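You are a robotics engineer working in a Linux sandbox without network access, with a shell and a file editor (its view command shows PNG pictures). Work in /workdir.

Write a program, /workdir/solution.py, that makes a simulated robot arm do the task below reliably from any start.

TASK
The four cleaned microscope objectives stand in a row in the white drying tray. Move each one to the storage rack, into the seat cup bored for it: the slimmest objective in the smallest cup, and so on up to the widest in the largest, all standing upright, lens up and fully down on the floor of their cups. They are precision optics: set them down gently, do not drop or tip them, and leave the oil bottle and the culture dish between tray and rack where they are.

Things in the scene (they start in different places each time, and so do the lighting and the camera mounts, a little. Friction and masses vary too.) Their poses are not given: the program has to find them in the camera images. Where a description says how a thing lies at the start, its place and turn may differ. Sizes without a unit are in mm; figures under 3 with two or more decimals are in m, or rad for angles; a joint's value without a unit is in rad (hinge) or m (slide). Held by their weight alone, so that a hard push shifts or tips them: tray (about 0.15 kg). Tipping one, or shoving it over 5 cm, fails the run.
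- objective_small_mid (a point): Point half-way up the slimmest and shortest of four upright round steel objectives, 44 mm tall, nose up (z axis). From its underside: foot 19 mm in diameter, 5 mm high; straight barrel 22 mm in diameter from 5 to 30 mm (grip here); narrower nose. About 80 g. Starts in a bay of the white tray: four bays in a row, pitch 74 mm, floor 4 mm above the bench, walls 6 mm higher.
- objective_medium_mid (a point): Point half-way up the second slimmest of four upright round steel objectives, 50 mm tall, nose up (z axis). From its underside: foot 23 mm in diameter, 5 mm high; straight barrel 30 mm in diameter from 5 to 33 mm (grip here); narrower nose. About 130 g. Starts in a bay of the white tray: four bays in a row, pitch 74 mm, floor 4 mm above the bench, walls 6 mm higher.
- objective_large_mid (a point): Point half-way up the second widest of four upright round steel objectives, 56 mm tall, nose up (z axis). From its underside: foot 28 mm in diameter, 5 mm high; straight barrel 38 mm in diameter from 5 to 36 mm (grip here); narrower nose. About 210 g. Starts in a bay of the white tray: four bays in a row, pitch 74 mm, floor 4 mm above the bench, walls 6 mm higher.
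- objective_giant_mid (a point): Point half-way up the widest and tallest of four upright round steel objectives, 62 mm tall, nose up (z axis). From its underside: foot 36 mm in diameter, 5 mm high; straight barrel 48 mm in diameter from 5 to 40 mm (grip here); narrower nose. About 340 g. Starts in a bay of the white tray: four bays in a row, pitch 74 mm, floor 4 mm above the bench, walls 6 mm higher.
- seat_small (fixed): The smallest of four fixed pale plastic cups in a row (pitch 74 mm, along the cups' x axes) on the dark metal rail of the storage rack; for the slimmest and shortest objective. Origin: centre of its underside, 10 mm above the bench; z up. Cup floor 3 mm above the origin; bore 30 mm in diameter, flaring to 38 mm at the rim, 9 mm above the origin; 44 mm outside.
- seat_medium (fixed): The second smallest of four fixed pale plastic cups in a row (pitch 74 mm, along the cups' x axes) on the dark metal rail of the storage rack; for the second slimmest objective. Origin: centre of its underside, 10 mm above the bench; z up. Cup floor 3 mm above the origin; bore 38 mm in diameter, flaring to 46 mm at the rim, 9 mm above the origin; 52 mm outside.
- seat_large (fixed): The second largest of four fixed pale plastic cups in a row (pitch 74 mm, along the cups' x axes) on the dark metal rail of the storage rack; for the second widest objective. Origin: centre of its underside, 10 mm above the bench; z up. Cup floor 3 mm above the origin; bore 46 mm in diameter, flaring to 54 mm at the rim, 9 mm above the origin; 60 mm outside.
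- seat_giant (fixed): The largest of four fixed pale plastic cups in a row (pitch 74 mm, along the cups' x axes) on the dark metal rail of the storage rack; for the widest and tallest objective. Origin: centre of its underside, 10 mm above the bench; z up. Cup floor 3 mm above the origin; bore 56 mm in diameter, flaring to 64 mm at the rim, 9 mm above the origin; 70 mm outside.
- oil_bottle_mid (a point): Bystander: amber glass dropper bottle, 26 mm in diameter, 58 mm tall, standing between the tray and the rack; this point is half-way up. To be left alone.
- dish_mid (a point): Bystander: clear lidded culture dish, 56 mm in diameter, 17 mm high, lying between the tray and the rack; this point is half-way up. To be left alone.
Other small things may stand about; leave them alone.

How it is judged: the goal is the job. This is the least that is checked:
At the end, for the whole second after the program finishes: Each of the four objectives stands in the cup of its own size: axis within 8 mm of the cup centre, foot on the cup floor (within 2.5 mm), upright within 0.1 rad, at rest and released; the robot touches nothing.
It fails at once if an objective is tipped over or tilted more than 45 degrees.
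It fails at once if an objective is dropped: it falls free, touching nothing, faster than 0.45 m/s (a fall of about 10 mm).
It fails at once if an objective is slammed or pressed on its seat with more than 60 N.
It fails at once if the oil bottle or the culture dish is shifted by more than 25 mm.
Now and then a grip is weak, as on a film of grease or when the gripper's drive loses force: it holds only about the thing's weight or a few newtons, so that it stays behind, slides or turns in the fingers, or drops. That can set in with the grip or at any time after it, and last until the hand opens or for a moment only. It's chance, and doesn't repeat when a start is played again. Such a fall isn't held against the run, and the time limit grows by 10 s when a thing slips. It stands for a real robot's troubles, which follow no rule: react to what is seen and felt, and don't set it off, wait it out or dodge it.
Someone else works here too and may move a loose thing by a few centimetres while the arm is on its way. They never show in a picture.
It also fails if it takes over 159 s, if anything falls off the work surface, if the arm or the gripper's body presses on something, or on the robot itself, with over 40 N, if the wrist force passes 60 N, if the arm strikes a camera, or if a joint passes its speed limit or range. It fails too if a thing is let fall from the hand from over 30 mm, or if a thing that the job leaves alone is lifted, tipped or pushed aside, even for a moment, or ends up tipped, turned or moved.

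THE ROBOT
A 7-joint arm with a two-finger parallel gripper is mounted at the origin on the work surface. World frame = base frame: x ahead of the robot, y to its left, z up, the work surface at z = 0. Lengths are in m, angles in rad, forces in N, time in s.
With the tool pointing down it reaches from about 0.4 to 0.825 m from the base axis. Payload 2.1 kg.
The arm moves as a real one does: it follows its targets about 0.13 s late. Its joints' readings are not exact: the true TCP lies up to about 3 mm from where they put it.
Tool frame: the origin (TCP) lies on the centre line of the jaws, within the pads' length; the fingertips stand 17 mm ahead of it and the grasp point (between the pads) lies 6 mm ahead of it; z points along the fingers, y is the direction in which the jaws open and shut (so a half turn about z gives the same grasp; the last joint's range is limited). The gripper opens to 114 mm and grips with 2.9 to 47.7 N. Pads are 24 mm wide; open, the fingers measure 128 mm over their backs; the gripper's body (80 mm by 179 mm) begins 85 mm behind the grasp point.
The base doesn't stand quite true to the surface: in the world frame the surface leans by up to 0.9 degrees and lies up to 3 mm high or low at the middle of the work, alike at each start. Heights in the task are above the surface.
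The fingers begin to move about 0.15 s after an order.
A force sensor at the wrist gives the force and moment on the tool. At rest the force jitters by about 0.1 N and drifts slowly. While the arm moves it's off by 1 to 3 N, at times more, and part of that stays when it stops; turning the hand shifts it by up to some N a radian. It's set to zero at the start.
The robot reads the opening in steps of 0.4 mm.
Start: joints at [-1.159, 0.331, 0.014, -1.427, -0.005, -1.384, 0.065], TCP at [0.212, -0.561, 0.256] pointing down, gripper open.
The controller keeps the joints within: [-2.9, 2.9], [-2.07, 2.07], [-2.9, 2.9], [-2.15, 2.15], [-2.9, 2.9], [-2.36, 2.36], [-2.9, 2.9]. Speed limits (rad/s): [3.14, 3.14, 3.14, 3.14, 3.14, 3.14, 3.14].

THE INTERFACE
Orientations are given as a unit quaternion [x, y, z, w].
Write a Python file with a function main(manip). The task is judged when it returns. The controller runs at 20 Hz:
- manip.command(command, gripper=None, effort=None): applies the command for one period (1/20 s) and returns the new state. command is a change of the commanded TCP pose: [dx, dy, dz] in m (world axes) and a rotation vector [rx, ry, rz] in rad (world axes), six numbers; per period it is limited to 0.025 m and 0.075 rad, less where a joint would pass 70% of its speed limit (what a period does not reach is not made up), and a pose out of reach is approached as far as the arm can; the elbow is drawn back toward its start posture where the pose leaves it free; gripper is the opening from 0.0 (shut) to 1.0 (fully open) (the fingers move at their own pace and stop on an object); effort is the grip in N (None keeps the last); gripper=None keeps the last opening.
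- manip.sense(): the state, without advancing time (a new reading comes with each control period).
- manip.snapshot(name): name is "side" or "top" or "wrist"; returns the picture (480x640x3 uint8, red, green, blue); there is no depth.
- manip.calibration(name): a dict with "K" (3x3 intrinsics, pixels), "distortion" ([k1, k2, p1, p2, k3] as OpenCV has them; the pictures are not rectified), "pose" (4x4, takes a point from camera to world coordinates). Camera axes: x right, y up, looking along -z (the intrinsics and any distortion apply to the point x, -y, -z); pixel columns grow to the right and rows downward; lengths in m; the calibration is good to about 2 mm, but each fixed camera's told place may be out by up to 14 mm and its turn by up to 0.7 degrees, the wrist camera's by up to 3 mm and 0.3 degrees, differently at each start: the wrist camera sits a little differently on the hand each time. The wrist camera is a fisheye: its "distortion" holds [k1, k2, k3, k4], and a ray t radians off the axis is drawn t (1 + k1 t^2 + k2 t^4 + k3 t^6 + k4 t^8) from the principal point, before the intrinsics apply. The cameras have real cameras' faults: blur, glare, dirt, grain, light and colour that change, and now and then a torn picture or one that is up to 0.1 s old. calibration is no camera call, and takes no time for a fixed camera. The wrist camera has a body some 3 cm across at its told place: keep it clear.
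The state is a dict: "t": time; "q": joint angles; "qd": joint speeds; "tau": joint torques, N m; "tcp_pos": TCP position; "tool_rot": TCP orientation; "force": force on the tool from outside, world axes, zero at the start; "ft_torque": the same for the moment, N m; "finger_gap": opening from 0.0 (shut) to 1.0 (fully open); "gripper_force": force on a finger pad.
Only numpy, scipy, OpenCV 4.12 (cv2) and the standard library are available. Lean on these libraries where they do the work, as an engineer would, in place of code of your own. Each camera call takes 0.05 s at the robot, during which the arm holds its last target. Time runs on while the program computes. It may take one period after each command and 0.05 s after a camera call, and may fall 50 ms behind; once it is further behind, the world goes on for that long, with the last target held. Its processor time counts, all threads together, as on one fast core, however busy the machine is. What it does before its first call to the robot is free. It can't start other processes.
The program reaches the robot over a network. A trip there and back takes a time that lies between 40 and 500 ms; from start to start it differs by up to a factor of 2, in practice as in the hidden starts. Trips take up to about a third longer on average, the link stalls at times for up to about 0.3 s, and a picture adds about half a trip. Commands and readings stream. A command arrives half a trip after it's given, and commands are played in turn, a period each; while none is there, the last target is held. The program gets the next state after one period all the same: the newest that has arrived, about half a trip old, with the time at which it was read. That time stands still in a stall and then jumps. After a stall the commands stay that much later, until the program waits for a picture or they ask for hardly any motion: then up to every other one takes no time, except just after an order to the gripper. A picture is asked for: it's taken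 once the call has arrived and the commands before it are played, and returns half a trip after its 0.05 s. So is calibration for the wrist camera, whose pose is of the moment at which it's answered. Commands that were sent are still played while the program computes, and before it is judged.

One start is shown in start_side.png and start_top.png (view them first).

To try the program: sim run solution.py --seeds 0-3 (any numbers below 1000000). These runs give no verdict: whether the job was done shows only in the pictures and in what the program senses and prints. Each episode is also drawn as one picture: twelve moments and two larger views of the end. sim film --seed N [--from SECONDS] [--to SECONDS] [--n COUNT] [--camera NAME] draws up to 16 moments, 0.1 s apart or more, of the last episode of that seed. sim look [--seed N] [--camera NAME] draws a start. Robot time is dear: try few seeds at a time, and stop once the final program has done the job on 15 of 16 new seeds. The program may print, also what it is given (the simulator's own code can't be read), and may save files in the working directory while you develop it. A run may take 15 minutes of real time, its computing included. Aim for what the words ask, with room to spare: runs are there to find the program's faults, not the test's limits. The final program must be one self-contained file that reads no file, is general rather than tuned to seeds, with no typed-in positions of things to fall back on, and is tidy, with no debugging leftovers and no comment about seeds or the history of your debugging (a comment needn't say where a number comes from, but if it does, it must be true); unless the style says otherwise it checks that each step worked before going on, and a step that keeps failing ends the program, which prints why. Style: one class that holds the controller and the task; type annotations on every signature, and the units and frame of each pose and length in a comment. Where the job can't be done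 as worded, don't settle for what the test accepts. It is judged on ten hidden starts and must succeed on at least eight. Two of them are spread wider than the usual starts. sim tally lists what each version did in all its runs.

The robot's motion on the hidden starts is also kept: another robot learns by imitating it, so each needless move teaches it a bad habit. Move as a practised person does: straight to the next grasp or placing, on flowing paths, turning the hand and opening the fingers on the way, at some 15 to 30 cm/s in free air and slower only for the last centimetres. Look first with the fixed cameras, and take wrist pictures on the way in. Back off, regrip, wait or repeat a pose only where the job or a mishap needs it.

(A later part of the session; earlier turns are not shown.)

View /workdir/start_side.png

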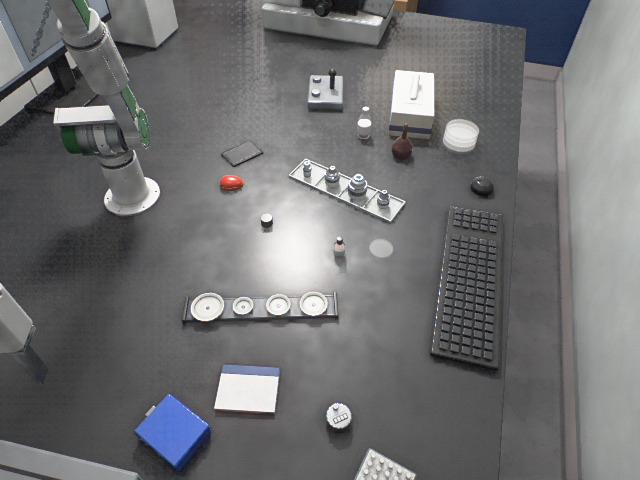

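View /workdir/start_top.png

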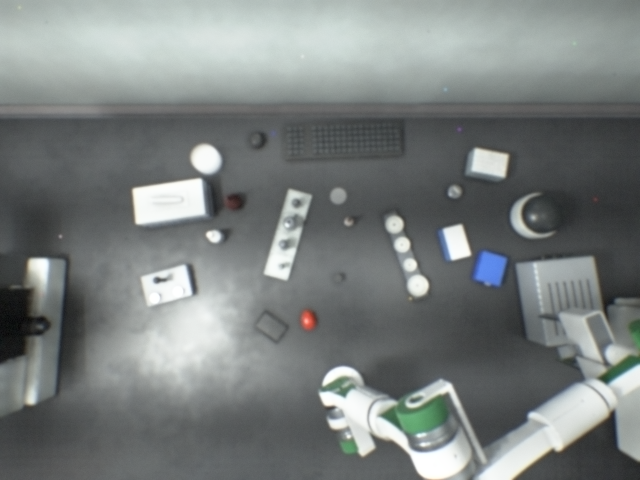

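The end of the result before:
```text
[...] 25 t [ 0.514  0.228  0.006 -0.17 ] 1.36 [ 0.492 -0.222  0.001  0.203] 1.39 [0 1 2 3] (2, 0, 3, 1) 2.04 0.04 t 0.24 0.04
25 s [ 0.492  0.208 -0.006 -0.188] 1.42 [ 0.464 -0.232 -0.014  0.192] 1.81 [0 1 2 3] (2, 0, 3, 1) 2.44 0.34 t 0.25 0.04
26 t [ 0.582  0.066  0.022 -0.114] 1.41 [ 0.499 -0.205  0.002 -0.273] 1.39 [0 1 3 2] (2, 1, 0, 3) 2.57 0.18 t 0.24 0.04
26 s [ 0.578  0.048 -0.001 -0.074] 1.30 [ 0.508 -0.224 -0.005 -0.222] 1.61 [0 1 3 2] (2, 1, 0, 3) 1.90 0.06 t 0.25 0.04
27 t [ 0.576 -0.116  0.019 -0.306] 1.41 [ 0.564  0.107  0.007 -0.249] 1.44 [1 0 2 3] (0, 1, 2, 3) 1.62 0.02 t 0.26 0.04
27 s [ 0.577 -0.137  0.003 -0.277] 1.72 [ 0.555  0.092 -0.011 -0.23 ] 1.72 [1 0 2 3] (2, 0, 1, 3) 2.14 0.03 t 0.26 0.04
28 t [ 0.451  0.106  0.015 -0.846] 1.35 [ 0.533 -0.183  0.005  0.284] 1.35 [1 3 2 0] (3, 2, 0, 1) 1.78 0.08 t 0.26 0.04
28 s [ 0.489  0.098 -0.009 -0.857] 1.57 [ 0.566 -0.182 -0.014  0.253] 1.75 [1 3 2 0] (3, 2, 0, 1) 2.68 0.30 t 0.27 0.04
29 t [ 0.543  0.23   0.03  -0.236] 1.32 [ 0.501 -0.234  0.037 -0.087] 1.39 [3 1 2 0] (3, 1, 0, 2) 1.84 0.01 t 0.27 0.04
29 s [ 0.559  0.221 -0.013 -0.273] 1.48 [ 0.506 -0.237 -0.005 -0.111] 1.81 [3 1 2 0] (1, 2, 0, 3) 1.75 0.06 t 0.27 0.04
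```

```bash
cd /workdir; cat > dev/ctl1.py <<'E'

GRIP_HEIGHT = (0.032, 0.033, 0.035, 0.038)
PERIOD=0.05
class Mover:
    def __init__(self, manip):
        self.manip=manip; self.state=manip.sense()
        self.wrist=manip.calibration("wrist"); self.state=manip.sense()
        self.mount=np.linalg.inv(self.frame(self.reading()))@self.wrist["pose"]
        self.sent=self.reading(); self.opening=None
    def reading(self):
        r=Rotation.from_quat(self.state["tool_rot"])*Rotation.from_euler("x",np.pi)
        return np.r_[self.state["tcp_pos"],r.as_euler("ZYX")]
    def frame(self,p):
        T=np.eye(4);T[:3,:3]=Rotation.from_euler("ZYX",p[3:]).as_matrix();T[:3,3]=p[:3];return T
    def step(self,p):
        r=Rotation.from_euler("ZYX",p[3:])*Rotation.from_euler("ZYX",self.sent[3:]).inv()
        self.state=self.manip.command(np.r_[p[:3]-self.sent[:3],r.as_rotvec()],self.opening,20.0 if self.opening is not None else None); self.opening=None
        self.sent=p.copy()
    def hold(self,n):
        for _ in range(n): self.step(self.sent)
    def glide(self,legs,blend):
        path=[self.sent[None]]
        for goal,speed in legs:
            a=path[-1][-1]; goal=np.array(goal)
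            n=max(1,int(np.ceil(max(np.linalg.norm(goal[:3]-a[:3])/speed,np.abs(goal[3:]-a[3:]).max()/1.1)/PERIOD)))
            seg=np.linspace(a,goal,n+1)[1:]
            r=np.hypot(seg[:,0],seg[:,1]); rmin=min(.43,np.hypot(*a[:2]),r[-1])
            seg[:,:2]*=np.maximum(1,rmin/r)[:,None]
            path.append(seg)
        w=np.hanning(round(blend/PERIOD)+2)[1:-1]**.5;w/=w.sum();n=len(w)
        path=np.pad(np.vstack(path),((n-2,n-1),(0,0)),'edge')
        for p in np.lib.stride_tricks.sliding_window_view(path,n,0)@w: self.step(p)
    def look(self,tag,**kw):
        a,ta=self.reading(),self.state['t']
        im=self.manip.snapshot("wrist"); self.state=self.manip.sense(); b=self.reading()
        p=b+(a-b)*min(1,.07/max(self.state['t']-ta,1e-3))
        c={**self.wrist,"pose":self.frame(p)@self.mount}
        self.manip.note(tag,im=im,cal=c,pose=p,sent=self.sent.copy(),**kw)
        self.sent=self.sent+.6*(b-self.sent)
        return make_view(im,c),p
    def run(self):
        yaws=np.radians(np.arange(-90,90,4.))
        anyr=np.vstack([rack_outline([k]*4) for k in range(4)])
        V=[make_view(self.manip.snapshot(n),self.manip.calibration(n)) for n in('top','side')]
        v=V[0]
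        tr,a=fit_row(v,tray_outline(),search_row(v,tray_outline(),np.array([.53,0,0]),(.22,.45),yaws,.005),.01)
        r0=search_row(v,anyr,np.array([.53,0,0]),(.22,.45),yaws,.005)
        c=[]
        for sh in(-1,0,1):
            r=r0.copy();r[:3]+=turn(r[3])[:,0]*sh*.074
            S=np.array([[support(v,ring(CUP_RADIUS[k],(0,0,0),1,40),np.eye(3),grid(slot(r,i,CUP_RIM),(.012,.012),.002).reshape(-1,3)).max() for k in range(4)] for i in range(4)])
            o=linear_sum_assignment(-S)[1]
            r,b=fit_row(v,rack_outline(o),r,.01);c.append((b,r,o))
        b,rack,cups=max(c,key=lambda x:x[0]); rack[2]=0
        ts,a2=fit_row(V[1],tray_outline(),search_row(V[1],tray_outline(),tr[:3]*(1,1,0),(.06,.06),tr[3]+np.array([-.05,0,.05]),.004),.01)
        S=sum(np.array([[find_objective(v,k,slot(t,i,TRAY_FLOOR),.014,.002)[1] for k in range(4)] for i in range(4)]) for v,t in zip(V,(tr,ts)))
        order=list(linear_sum_assignment(-S)[1]); print(tr,a,ts,a2,rack,b,cups,order)
        tray=(tr+ts)/2;tray[2]=0
        for j,k in enumerate(cups):
            i=order.index(k); p=slot(tray,i,0)
            self.opening=(2*BARREL_RADIUS[k]+.024)/.114
            up=self.sent.copy();up[2]=max(up[2],.15)
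            self.glide([(up,.25),((*p[:2],.15 if j else .17,tray[3],0,0),.28),((*p[:2],.10,tray[3],0,0),.2)],.7); self.hold(2)
            v,_=self.look('tray',tray=tray,k=k,j=j)
            tray,a=fit_row(v,tray_outline(),search_row(v,tray_outline(),tray[:3],(.06,.06),tray[3]+np.arange(-.2,.21,.04),.003),.003)
            if j==0:
                S=np.array([[find_objective(v,kk,slot(tray,ii,TRAY_FLOOR),.012,.0015)[1] for kk in range(4)] for ii in range(4)])
                order=list(linear_sum_assignment(-S)[1]);i=order.index(k);print(S,order)
            p,s=find_objective(v,k,slot(tray,i,TRAY_FLOOR),.02)
            print('tray',tray,a,'obj',k,p,s)
            z=p[2]+GRIP_HEIGHT[k]
            self.glide([((*p[:2],.092,tray[3],0,0),.15),((*p[:2],z,tray[3],0,0),.12)],.4); self.hold(1)
            self.opening=0.;self.hold(1)
            for _ in range(40):
                self.hold(1)
                if self.state['gripper_force']>12: break
            v,h=self.look('grip',k=k,j=j,p=p)
            p2,s=find_objective(v,k,p,.008,.0004)
            off=turn(-h[3])@(p2-h[:3]);print(' grip',self.state['finger_gap']*114,off,s)
            c=slot(rack,j,CUP_FLOOR)-turn(rack[3])@off
            up=self.sent.copy();up[2]=.155
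            self.glide([(up,.22),((*c[:2],.155,rack[3],0,0),.26),((*c[:2],c[2]+.045,rack[3],0,0),.2)],.7); self.hold(2)
            v,h=self.look('cup',k=k,j=j,rack=rack,cups=cups,off=off)
            if j==0: rack=search_row(v,rack_outline(cups),rack[:3],(.035,.035),rack[3]+np.arange(-.09,.1,.03),.002)
            r,a=fit_row(v,rack_outline(cups),rack,.003)
            if j<2: rack=r
            p3,s=find_objective(v,k,h[:3]+turn(h[3])@off,.008,.0004)
            print(' rack',r,a,'held',turn(-h[3])@(p3-h[:3]),s,self.state['finger_gap']*114)
            if self.state['finger_gap']*.114<2*BARREL_RADIUS[k]-.003:
                print('LOST');self.manip.snapshot('side');return
            c=slot(rack,j,CUP_FLOOR)-turn(rack[3])@off
            self.glide([((*c[:2],c[2]+.03,rack[3],0,0),.1),((*c[:2],c[2]+.007,rack[3],0,0),.07)],.3)
            F=[]
            for n in range(40):
                self.step(self.sent-(0,0,.0005,0,0,0));F.append(self.state['force'][2])
                if n>3 and F[-1]-np.median(F)>3:break
            print(' contact',(self.state['tcp_pos']-c)*1000,(self.sent[:3]-c)*1000,np.round(F[-8:],1))
            self.step(self.sent+(0,0,.001,0,0,0))
            self.opening=(2*BARREL_RADIUS[k]+.016)/.114
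            for _ in range(20):
                self.hold(1)
                if self.state['finger_gap']*.114>2*BARREL_RADIUS[k]+.004:break
            v,h=self.look('seat',k=k,j=j,rack=rack,cups=cups)
            p4,s=find_objective(v,k,slot(rack,j,CUP_FLOOR),.008,.0004)
            r,a=fit_row(v,rack_outline(cups),rack,.003)
            print(' seat',(p4-slot(r,j,CUP_FLOOR))*1000,s,r,a)
        up=self.sent.copy();up[2]=.13
        self.glide([(up,.2)],.5);self.hold(3);self.look('end',rack=rack,cups=cups)
def main(manip):
    Mover(manip).run()
E
cat > dev/rec.py <<'E'

import pickle as _pk, time as _tm
np.set_printoptions(precision=4,suppress=True,linewidth=170,legacy='1.25')
class _Rec:
    def __init__(s,m): s.m=m; s.log=[]; s.notes=[]; s.pics=[]; s.cal={}
    def sense(s): return s.m.sense()
    def command(s,c,gripper=None,effort=None):
        st=s.m.command(c,gripper,effort); s.log.append((np.array(c),gripper,st)); return st
    def snapshot(s,n):
        im=s.m.snapshot(n); s.pics.append((n,im,s.m.sense())); return im
    def calibration(s,n):
        s.cal[n]=s.m.calibration(n); return s.cal[n]
    def note(s,tag,**k): s.notes.append(dict(tag=tag,t=s.m.sense()['t'],**k))
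_main=main
def main(m):
    r=_Rec(m)
    try: _main(r)
    finally:
        f='/workdir/data/r_%d.pkl'%(int(_tm.time()*1000)%10**9); print('REC',f)
        _pk.dump(dict(log=r.log,notes=r.notes,pics=r.pics,cal=r.cal),open(f,'wb'))
E
cat dev/vis.py dev/ctl1.py dev/rec.py > dev/v1.py; time sim run dev/v1.py --seeds 4-5
```

```text
seed 4: ran (12.09 s, 0.53 s of it while the program computed)
  peaks (forces smoothed over 0.04 s; joint_speed as a share of its limit): {'wrist_N': 2.16, 'joint_speed': 0.2}
  printed:
    [ 0.4604  0.2145  0.0096 -0.283 ] 1.350382951465813 [ 0.4661  0.1908  0.0183 -0.28  ] 1.205920514625472 [ 0.5452 -0.2221  0.     -0.2378] 1.3869918070733547 [3 1 2 0] [0, 1, 3, 2]
    [[0.1647 0.1857 0.165  0.1175]
     [0.1501 0.1181 0.121  0.1879]
     [0.1717 0.2108 0.1547 0.1572]
     [0.1762 0.1206 0.0862 0.1196]] [2, 3, 1, 0]
    tray [ 0.5026  0.2088 -0.0028 -0.2631] 1.0246237003168948 obj 3 [0.4464 0.216  0.0012] 0.28435152015715304
     grip 23.973736128236744 [ 0.0009 -0.0079 -0.0398] 0.31540184105480357
     rack [ 0.5567 -0.2234 -0.0021 -0.217 ] 1.7624007131904365 held [ 0.     -0.006  -0.0398] 0.16345437274763494 23.973736128236744
    LOST
    REC /workdir/data/r_188486440.pkl
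seed 5: ran (23.04 s, 0.51 s of it while the program computed)
  peaks (forces smoothed over 0.04 s; joint_speed as a share of its limit): {'wrist_N': 11.21, 'joint_speed': 0.26}
  printed:
    [ 0.5085 -0.1683  0.0151 -0.1689] 1.3001327422019597 [ 0.5106 -0.1691 -0.0011 -0.1524] 0.7195556689481679 [ 0.4813  0.1715  0.     -0.329 ] 1.4123184621334075 [0 3 1 2] [1, 2, 3, 0]
    [[0.0457 0.0422 0.0428 0.0368]
     [0.1677 0.1692 0.1413 0.106 ]
     [0.2802 0.3385 0.4715 0.7786]
     [0.8939 0.4616 0.354  0.3044]] [2, 1, 3, 0]
    tray [ 0.5157 -0.1731  0.0003 -0.1529] 0.7565807661897427 obj 0 [ 0.6254 -0.1948  0.0043] 0.9390389840783817
     grip 21.309987669543773 [ 0.0017 -0.001  -0.0331] 0.5693849096340793
     rack [ 0.4808  0.1738 -0.0045 -0.3133] 1.6468102151528001 held [ 0.0016 -0.0019 -0.0331] 0.6936357588108096 21.309987669543773
     contact [0.009  0.9526 2.4268] [0. 0. 0.] [-0.9 -0.9 -0.9 -0.8 -0.8 -0.7 -0.6  5.6]
     seat [-1.4121  1.4348 -0.1507] 0.8575282233900258 [ 0.481   0.1732 -0.0044 -0.3136] 1.4863368508405983
    tray [ 0.5741 -0.1818 -0.0008 -0.1533] 1.2420925890674461 obj 3 [ 0.6226 -0.1875  0.0032] 0.20320456374126175
     grip 0.38053549409899595 [ 0.0049  0.0039 -0.038 ] 0.13040085290309175
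     rack [ 0.4812  0.1732 -0.0043 -0.3123] 1.3610083118546754 held [ 0.0144 -0.0005 -0.038 ] 0.2246967061655596 0.38053549409899595
    LOST
    REC /workdir/data/r_188496807.pkl
seed 4 drawn, picture: /workdir/pics/film_4_4.png
seed 5 drawn, picture: /workdir/pics/film_4_5.png
2 run

real	0m29.950s
user	0m0.039s
sys	0m0.000s
```

```bash
cd /workdir; cat > dev/show.py <<'E'
import pickle,sys,cv2,numpy as np
I=[]
for f in sys.argv[1:]:
    f,*sel=f.split(':')
    P=[p for p in pickle.load(open(f'data/r_{f}.pkl','rb'))['pics']]
    for i in (map(int,sel[0].split(',')) if sel else range(len(P))):
        n,im,s=P[i]; im=im.copy(); cv2.putText(im,f"{i} {s['t']:.1f}",(5,470),0,.7,(255,255,0),2); I.append(im)
while len(I)%3: I.append(I[0]*0)
cv2.imwrite('pics/a.png',np.vstack([np.hstack(I[i:i+3]) for i in range(0,len(I),3)])[...,::-1])
E
python3 dev/show.py 188486440:2,3,4 188496807:2,3,4,5,6,7
```

View /workdir/pics/a.png

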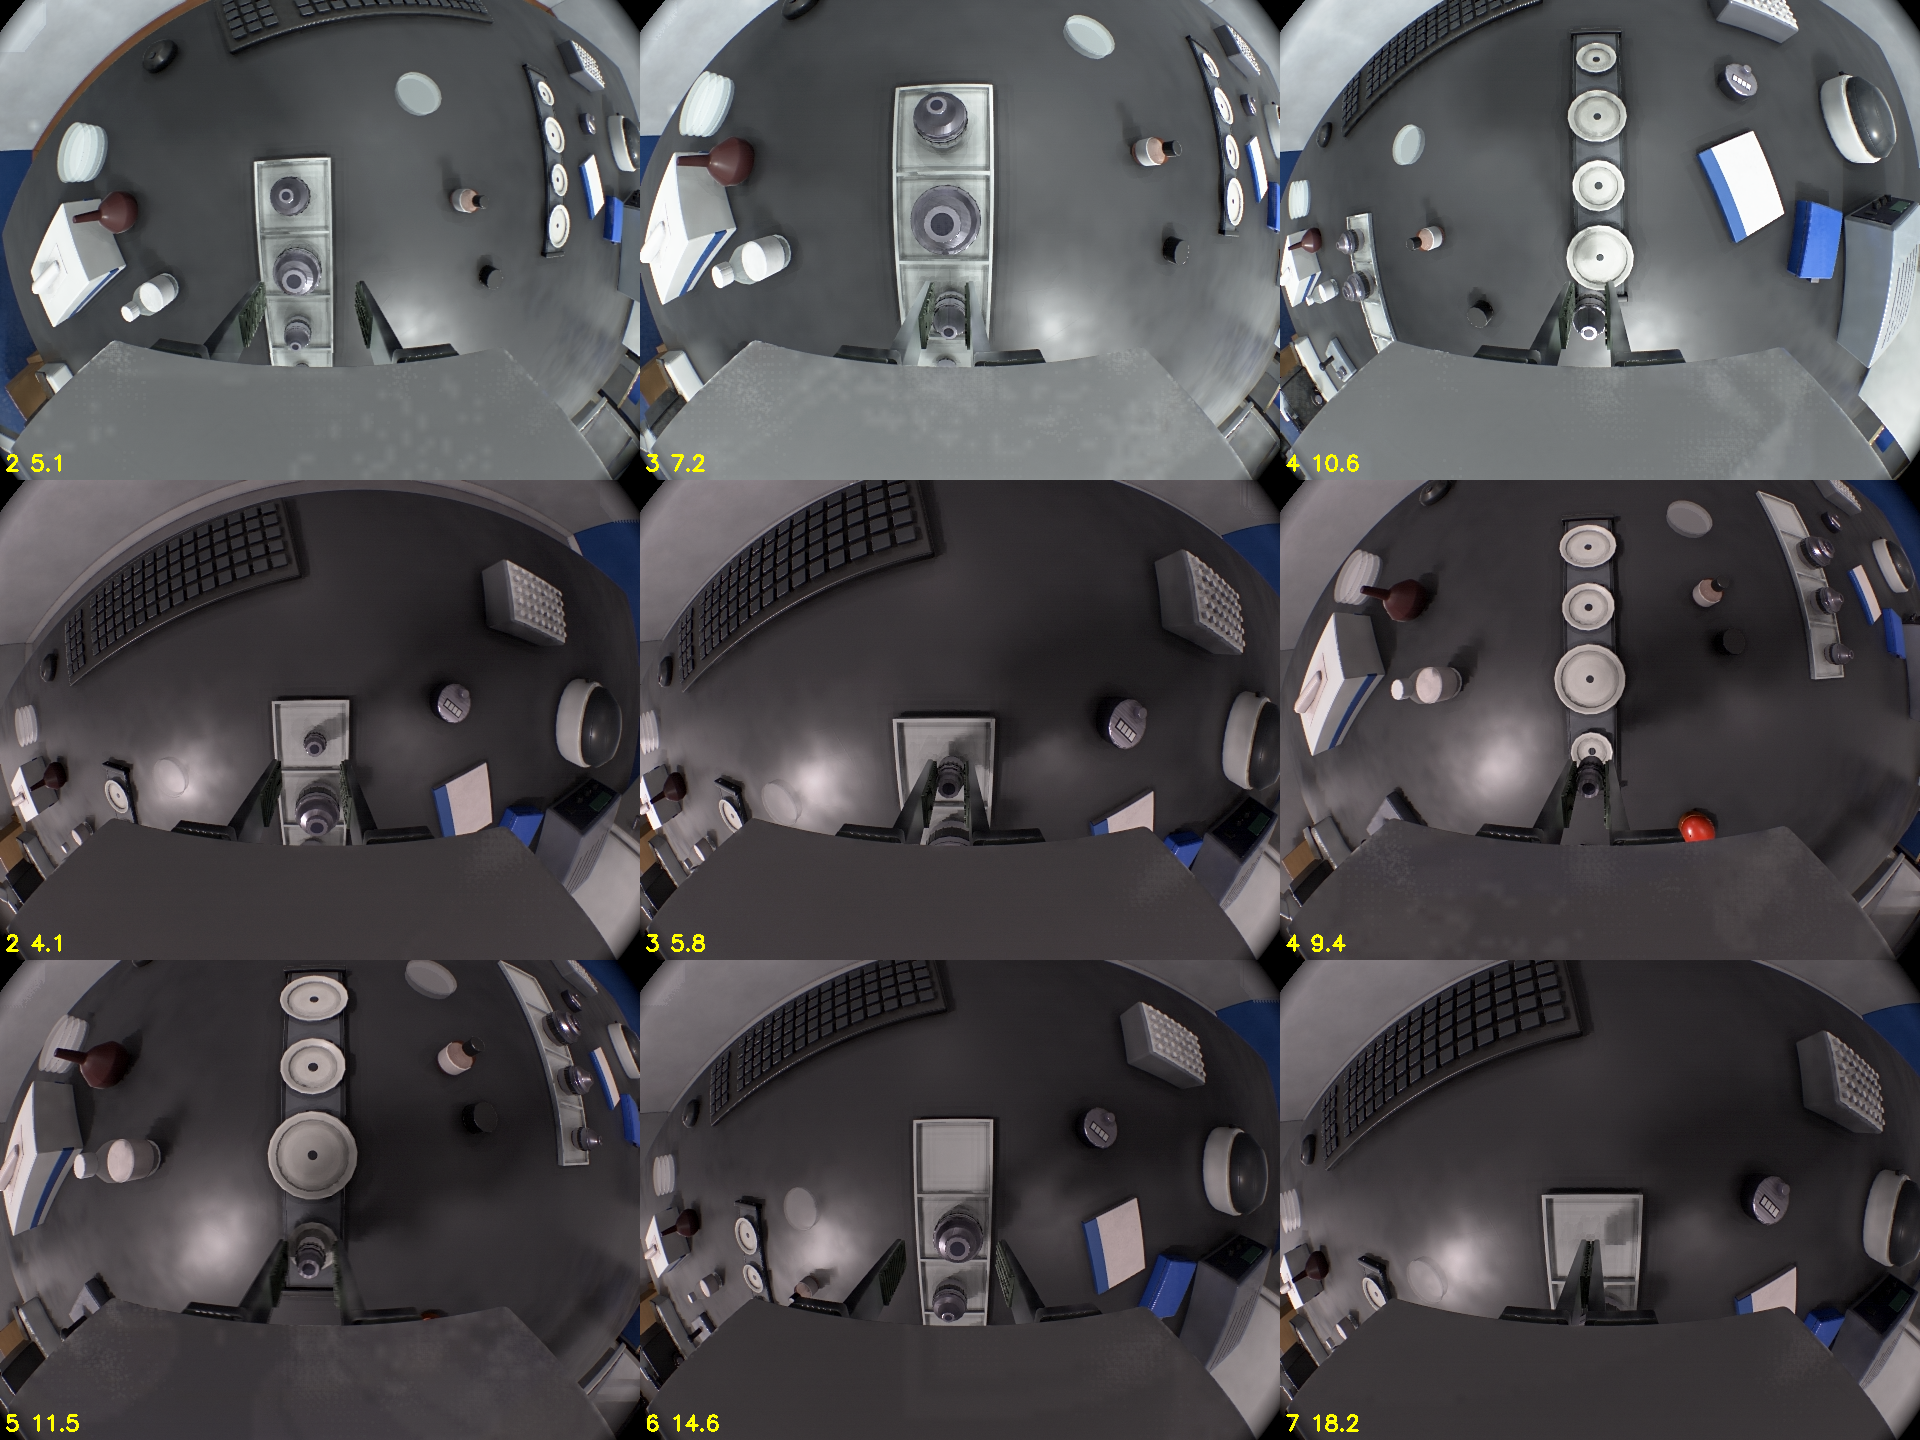

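```bash
cd /workdir; cat > dev/t.py <<'E'
from vis import *
import pickle
import u
l,s=pickle.load(open('data/p1.pkl','rb'))
N4=pickle.load(open('data/r_188486440.pkl','rb'))['notes'];N5=pickle.load(open('data/r_188496807.pkl','rb'))['notes']
PROF=[[(5,11),(30,11),(34,7.5),(44,6.8)],[(5,15),(33,15),(48,5.8),(50,5.8)],[(5,19),(36,19),(44,12),(56,6.6)],[(5,24),(40,24),(46,17),(53,17),(59,10.3),(62,10.3)]]
def tile(im,c,k,p,draw):
    uv=project(c,p+(0,0,HEIGHT[k]/2)); d=np.linalg.norm(c['pose'][:3,3]-p); f=300/( (BARREL_RADIUS[k]*2+.03)/d*260)
    M=np.array([[f,0,150-f*uv[0]],[0,f,150-f*uv[1]]]); t=cv2.warpAffine(im,M,(300,300),flags=cv2.INTER_CUBIC)
    t=(255*(t/t.max())**.7).astype('u1')
    if draw:
      for h,r in PROF[k]+[(HEIGHT[k]*1e3,LENS_RADIUS[k]*1e3)]:
        for q in project(c,ring(r/1e3,p+(0,0,h/1e3),0,30)[:,:3]): cv2.circle(t,tuple(np.rint(M@[*q,1]).astype(int)),1,(255,0,0),-1)
    return t
v=make_view(s[1][0],s[1][1]); rows=[]
for k,g in enumerate([(.5,-.155),(.67,0),(.564,-.101),(.6145,-.051)]):
    p,sc=find_objective(v,k,np.array([*g,.004]),.015,.0004);print(p,sc)
    rows.append(np.hstack([tile(s[i][0],s[i][1],k,p,d) for i in (1,2,4) for d in(0,1)]))
cv2.imwrite('pics/a.png',np.vstack(rows)[...,::-1])
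z=lambda a:cv2.resize((255*(a/a.max())**.7).astype('u1'),None,fx=5,fy=5,interpolation=cv2.INTER_CUBIC)
cv2.imwrite('pics/b.png',np.vstack([np.hstack([z(n['im'][260:360,260:360]) for n in (N4[1],N4[2],N5[1])]),np.hstack([z(N5[2]['im'][240:340,260:360]),z(N4[1]['im'][70:170,255:355]),z(N4[1]['im'][170:270,255:355])])])[...,::-1])
E
python3 dev/t.py
```

View /workdir/pics/a.png

View /workdir/pics/b.png

```text
[ 0.5028 -0.1622  0.004 ] 1.025009402606104
[ 0.6664 -0.004   0.004 ] 0.8512692700273224
[ 0.5632 -0.1022  0.004 ] 1.2625689047078292
[ 0.6133 -0.051   0.004 ] 1.0061991337154592
```

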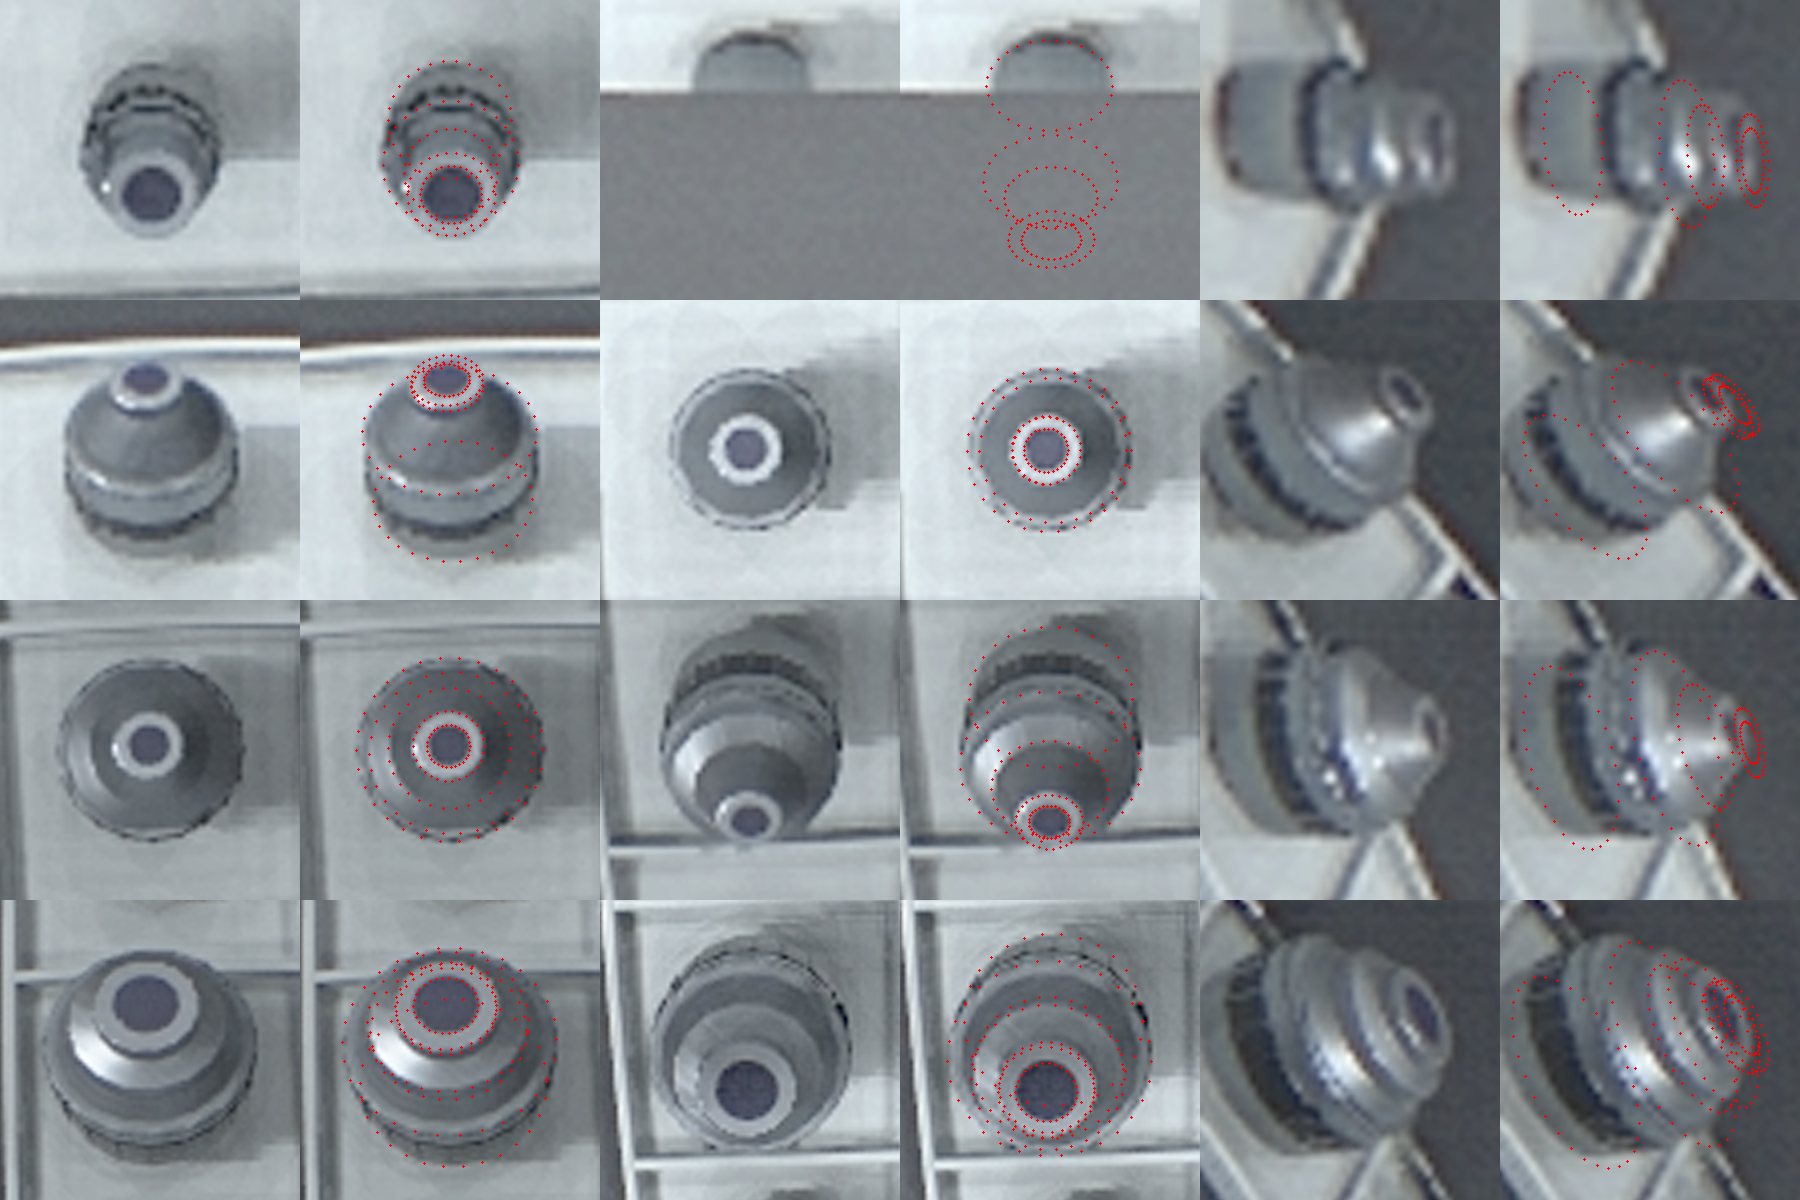

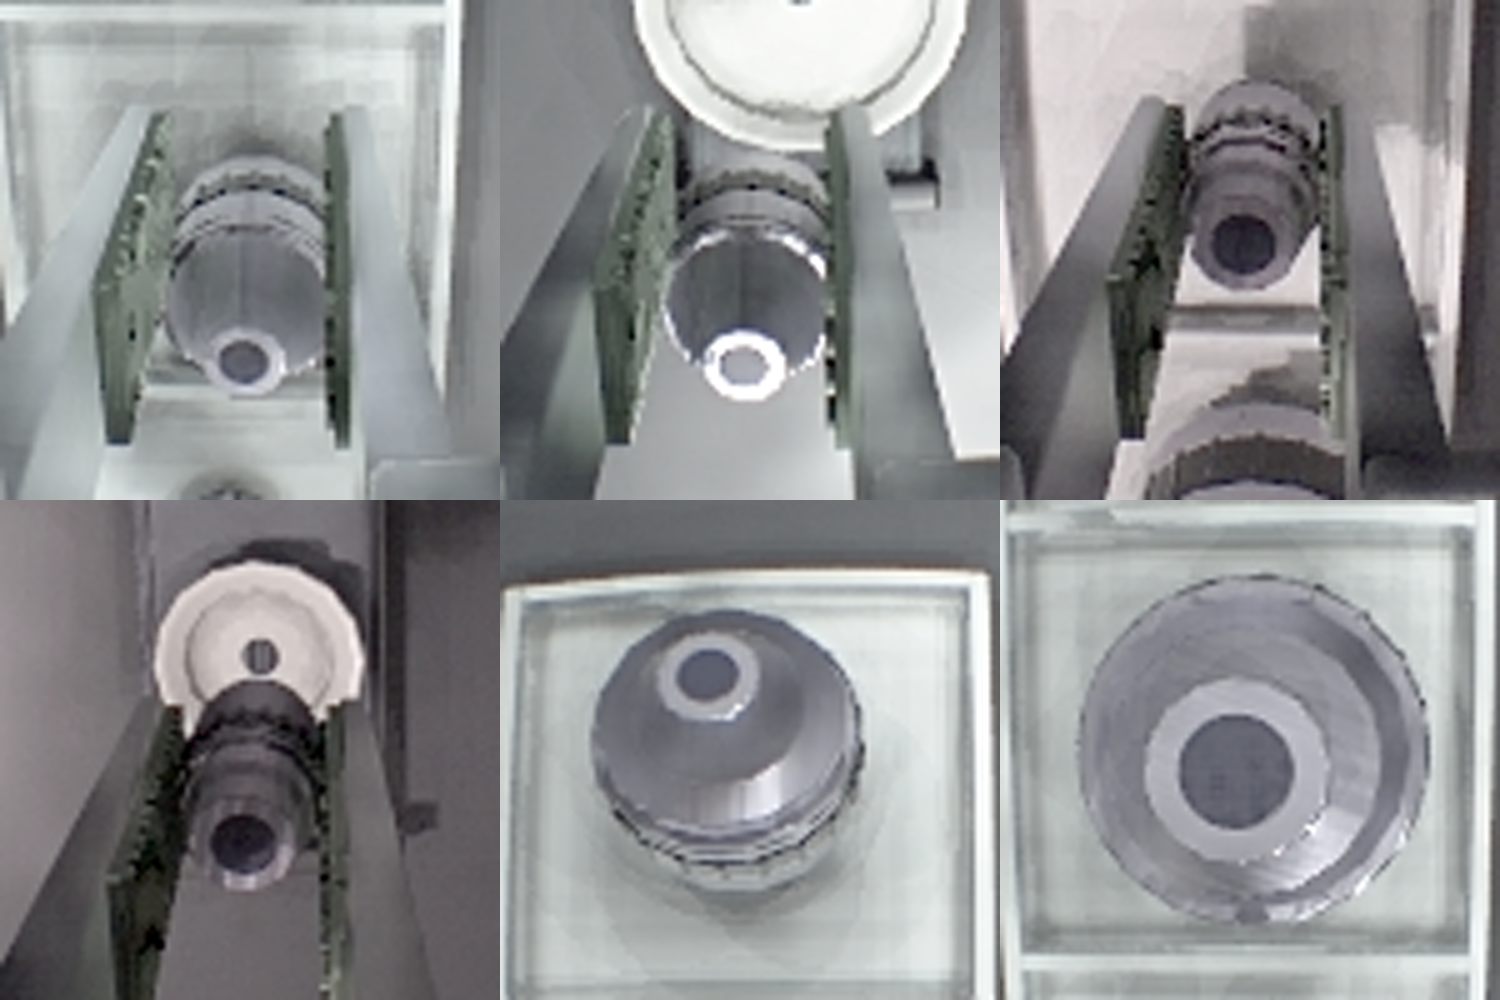

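```bash
cd /workdir; python3 - <<'E'
s=open('dev/ctl1.py').read()
s=s.replace('''        self.sent=self.reading(); self.opening=None
''','''        self.sent=self.reading(); self.opening=None
        px=np.dstack(np.meshgrid(np.arange(2,640,4.),np.arange(2,480,4.)))
        q=cv2.fisheye.undistortPoints(px,self.wrist['K'],self.wrist['distortion'])
        d=np.dstack([q[...,0],-q[...,1],-np.ones(q.shape[:2])])@self.mount[:3,:3].T
        self.mask=cv2.resize((d[...,0]>.78*d[...,2]).astype('f4'),(640,480))[...,None]
''')
s=s.replace("        return make_view(im,c),p","        v=make_view(im,c);v['edges']*=self.mask\n        return v,p")
s=s.replace('''                order=list(linear_sum_assignment(-S)[1]);i=order.index(k);print(S,order)''','''                S=np.maximum(S,.45)+.05*np.eye(4)[order]
                order=list(linear_sum_assignment(-S)[1]);i=order.index(k);print(order)''')
s=s.replace("            z=p[2]+GRIP","            if s<.5: return\n            z=p[2]+GRIP")
open('dev/ctl1.py','w').write(s)
E
cat dev/vis.py dev/ctl1.py dev/rec.py > dev/v1.py; time sim run dev/v1.py --seeds 8-11
```

```text
seed 8: ran (48.22 s, 0.39 s of it while the program computed)
  peaks (forces smoothed over 0.04 s; joint_speed as a share of its limit): {'wrist_N': 20.49, 'joint_speed': 0.23}
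  printed:
    [0.5004 0.2603 0.0258 0.7134] 1.3489238865472175 [0.5008 0.2453 0.0058 0.703 ] 1.4192294810672064 [ 0.4945 -0.2052  0.     -0.0958] 1.3522605836391448 [0 2 1 3] [0, 3, 2, 1]
    [0, 2, 3, 1]
    tray [ 0.4966  0.2744 -0.      0.7306] 1.7484869188251528 obj 0 [0.4163 0.1979 0.004 ] 0.7952123407740146
     grip 21.309987669543773 [ 0.0003 -0.     -0.0334] 0.6131635108696563
     rack [ 0.4934 -0.1973  0.0012 -0.0838] 1.6280138043686747 held [ 0.0019 -0.0003 -0.0334] 0.5971364639034229 20.929452175444773
     contact [0.2209 0.2636 5.4762] [0. 0. 1.] [-0.8 -0.8 -0.8 -1.  -0.8 -1.  -0.   3.5]
     seat [-0.7812  0.9969  0.2313] 0.8744461178180895 [ 0.4934 -0.1971  0.001  -0.0846] 1.5848127154866234
    tray [ 0.4974  0.2724 -0.0014  0.7254] 1.7085041399743106 obj 2 [0.4685 0.2503 0.0026] 0.8332766579197985
     grip 37.673013915800595 [ 0.0011  0.0002 -0.0345] 0.6674003107473254
     rack [ 0.4931 -0.1975  0.0017 -0.0844] 1.3792018953245133 held [ 0.0011  0.0002 -0.0345] 0.8284654207527637 37.673013915800595
     contact [-0.2265  0.145   0.7721] [ 0.  0. -2.] [-2.1 -2.  -2.  -2.3 -2.5 -2.4  0.2  1.9]
     seat [-0.6355  0.281   1.2258] 0.8969437065950062 [ 0.4937 -0.1974  0.0005 -0.0837] 1.3080741610960103
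    tray [ 0.4978  0.2746 -0.0023  0.7308] 0.85821774578024 obj 1 [0.5828 0.3475 0.0017] 0.7906049914391977
     grip 29.68176853972168 [-0.0004  0.0001 -0.0324] 0.8037187822628766
     rack [ 0.4932 -0.1975  0.0004 -0.0844] 0.8431739208288491 held [-0.0004  0.0005 -0.0324] 0.6833734013239986 29.68176853972168
     contact [-0.006   0.0723  0.8626] [ 0. -0. -2.] [-1.5 -1.7 -1.3 -1.6 -1.4 -1.6  1.   2.5]
     seat [-0.4103  0.3312  1.2818] 0.9017221706786326 [ 0.4939 -0.1975  0.0004 -0.0841] 0.8292067918926478
    tray [ 0.4978  0.273  -0.0029  0.7268] 1.2930615057010908 obj 3 [0.5302 0.2916 0.0011] 0.7776533257814923
     grip 47.94747225647349 [-0.0002  0.0003 -0.0374] 0.8672645335817444
     rack [ 0.4935 -0.1982  0.0001 -0.0813] 0.4311397898588439 held [-0.0002  0.0003 -0.0374] 0.9466914682832014 47.94747225647349
     contact [-0.2166  0.3028 -0.5993] [ 0.   0.  -3.5] [-3.5 -3.5 -3.5 -3.7 -3.4 -3.6 -1.9  0. ]
     seat [-0.3316  0.9314  1.2462] 0.955404519968267 [ 0.4939 -0.1972  0.0005 -0.0883] 0.3953664024185855
    REC /workdir/data/r_188578701.pkl
seed 9: ran (5.43 s, 0.42 s of it while the program computed)
  peaks (forces smoothed over 0.04 s; joint_speed as a share of its limit): {'wrist_N': 0.83, 'joint_speed': 0.11}
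  printed:
    [ 0.5963 -0.1446  0.0336  0.2524] 1.3209377180885624 [ 0.5823 -0.1516  0.001   0.2602] 1.3990852242788754 [0.5978 0.1371 0.     0.2853] 1.0084575600928474 [3 2 0 1] [2, 0, 3, 1]
    [2, 0, 3, 1]
    tray [ 0.6412 -0.1428  0.0013  0.2644] 1.0656643209198642 obj 3 [ 0.6961 -0.1343  0.0053] 0.28076598746702075
    REC /workdir/data/r_188539844.pkl
seed 10: ran (46.57 s, 0.42 s of it while the program computed)
  peaks (forces smoothed over 0.04 s; joint_speed as a share of its limit): {'wrist_N': 9.58, 'joint_speed': 0.31}
  printed:
    [ 0.5568  0.1658  0.0212 -0.384 ] 1.4677636385769457 [ 0.5567  0.1897  0.0005 -0.3824] 1.1384587530550119 [ 0.4723 -0.2425  0.      0.2363] 1.4037830658257007 [3 2 1 0] [3, 0, 1, 2]
    [3, 0, 1, 2]
    tray [ 0.5568  0.1739 -0.0037 -0.3673] 1.7942807311947282 obj 3 [0.4508 0.2101 0.0003] 0.7965512676330816
     grip 47.94747225647349 [ 0.0034  0.0013 -0.0396] 0.9082979591496821
     rack [ 0.4724 -0.243  -0.0004  0.247 ] 1.6321343285031618 held [ 0.003   0.0013 -0.0396] 0.9217048272756594 47.94747225647349
     contact [ 0.1492 -0.0331  1.071 ] [ 0.   0.  -1.5] [-3.4 -3.2 -3.1 -3.1 -3.5 -3.4 -1.   2.9]
     seat [-0.3554  0.8204  0.5578] 0.8600664323062769 [ 0.4719 -0.243  -0.001   0.247 ] 1.5720731783658266
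    tray [ 0.5584  0.1718 -0.0024 -0.3697] 0.8535724037603752 obj 2 [0.6583 0.1305 0.0016] 0.8402899699285626
     grip 37.673013915800595 [ 0.0011  0.0012 -0.0344] 0.6408272977319679
     rack [ 0.4724 -0.2434 -0.0006  0.2458] 1.2672630889341234 held [ 0.0015  0.0011 -0.0344] 0.8083048786502331 37.673013915800595
     contact [0.0564 0.1541 2.3484] [0.  0.  0.5] [-1.4 -1.3 -1.8 -2.  -1.8 -2.2 -0.1  2.4]
     seat [-0.426   0.4703  0.1716] 0.9208642223716846 [ 0.472  -0.2435 -0.0007  0.2464] 1.2787070320599014
    tray [ 0.5579  0.1725 -0.0033 -0.3706] 1.0966923049748623 obj 1 [0.5924 0.1543 0.0007] 0.63549721387348
     grip 29.68176853972168 [ 0.0019  0.0012 -0.0324] 0.6940190376979964
     rack [ 0.4726 -0.244  -0.0012  0.2486] 0.8695506843385374 held [ 0.0019  0.0012 -0.0324] 0.6391522561066917 29.68176853972168
     contact [0.1231 0.1782 0.8877] [ 0. -0. -2.] [-1.3 -1.6 -1.3 -1.1 -1.2 -1.7  0.3  2.4]
     seat [-0.0485  0.9464  0.6033] 0.851974969596735 [ 0.4725 -0.2441 -0.0012  0.248 ] 0.8340687545831316
    tray [ 0.5676  0.1688 -0.0034 -0.3679] 1.1798657618865773 obj 0 [0.5234 0.1785 0.0006] 0.7825318885567997
     grip 21.309987669543773 [ 0.0014  0.0015 -0.0315] 0.6199520771125597
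     rack [ 0.473  -0.2442 -0.      0.2475] 0.4138126196921803 held [ 0.0013  0.0011 -0.0315] 0.7195525081562144 21.309987669543773
     contact [-0.0254  0.2137  0.2839] [ 0.  0. -2.] [-0.6 -0.5 -0.9 -0.6 -1.1 -1.   1.5  3.3]
     seat [-0.3332  0.778   1.2418] 0.8273086035624146 [ 0.4724 -0.2444 -0.0018  0.2477] 0.3603916370077059
    REC /workdir/data/r_188577123.pkl
seed 11: ran (17.01 s, 0.47 s of it while the program computed)
  peaks (forces smoothed over 0.04 s; joint_speed as a share of its limit): {'wrist_N': 30.68, 'joint_speed': 0.29}
  printed:
    [ 0.5185  0.2588  0.0237 -0.4195] 1.3523069930237692 [ 0.5404  0.2488  0.0188 -0.4125] 1.1242918071110506 [ 0.4807 -0.2138  0.     -0.2542] 1.0375394266797229 [3 0 1 2] [0, 3, 2, 1]
    [0, 3, 2, 1]
    tray [ 0.5319  0.2676 -0.0025 -0.4116] 1.7383762674557197 obj 3 [0.4943 0.2836 0.0015] 0.8797066350733596
     grip 47.566936762374496 [ 0.0037 -0.0018 -0.039 ] 0.9152149208488741
     rack [ 0.4924 -0.2166 -0.0057 -0.2657] 0.6314545657252892 held [ 0.0036 -0.0014 -0.039 ] 0.9000626483466476 47.566936762374496
     contact [ 1.5541 -1.827  11.5921] [ 0.  -0.   4.5] [16.8 19.6 23.1 25.7 27.8]
     seat [-1.0561 -1.0391 -0.864 ] 0.8096990556264895 [ 0.4934 -0.2168 -0.0049 -0.2664] 0.49272053059630705
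    tray [ 0.5344  0.2679 -0.0033 -0.414 ] 1.4619935363707308 obj 0 [0.4304 0.2994 0.0007] 0.2664149349522112
    REC /workdir/data/r_188552659.pkl
seed 8 drawn, picture: /workdir/pics/film_8_8.png
seed 9 drawn, picture: /workdir/pics/film_8_9.png
seed 10 drawn, picture: /workdir/pics/film_8_10.png
seed 11 drawn, picture: /workdir/pics/film_8_11.png
4 run

real	0m48.452s
user	0m0.035s
sys	0m0.004s
```

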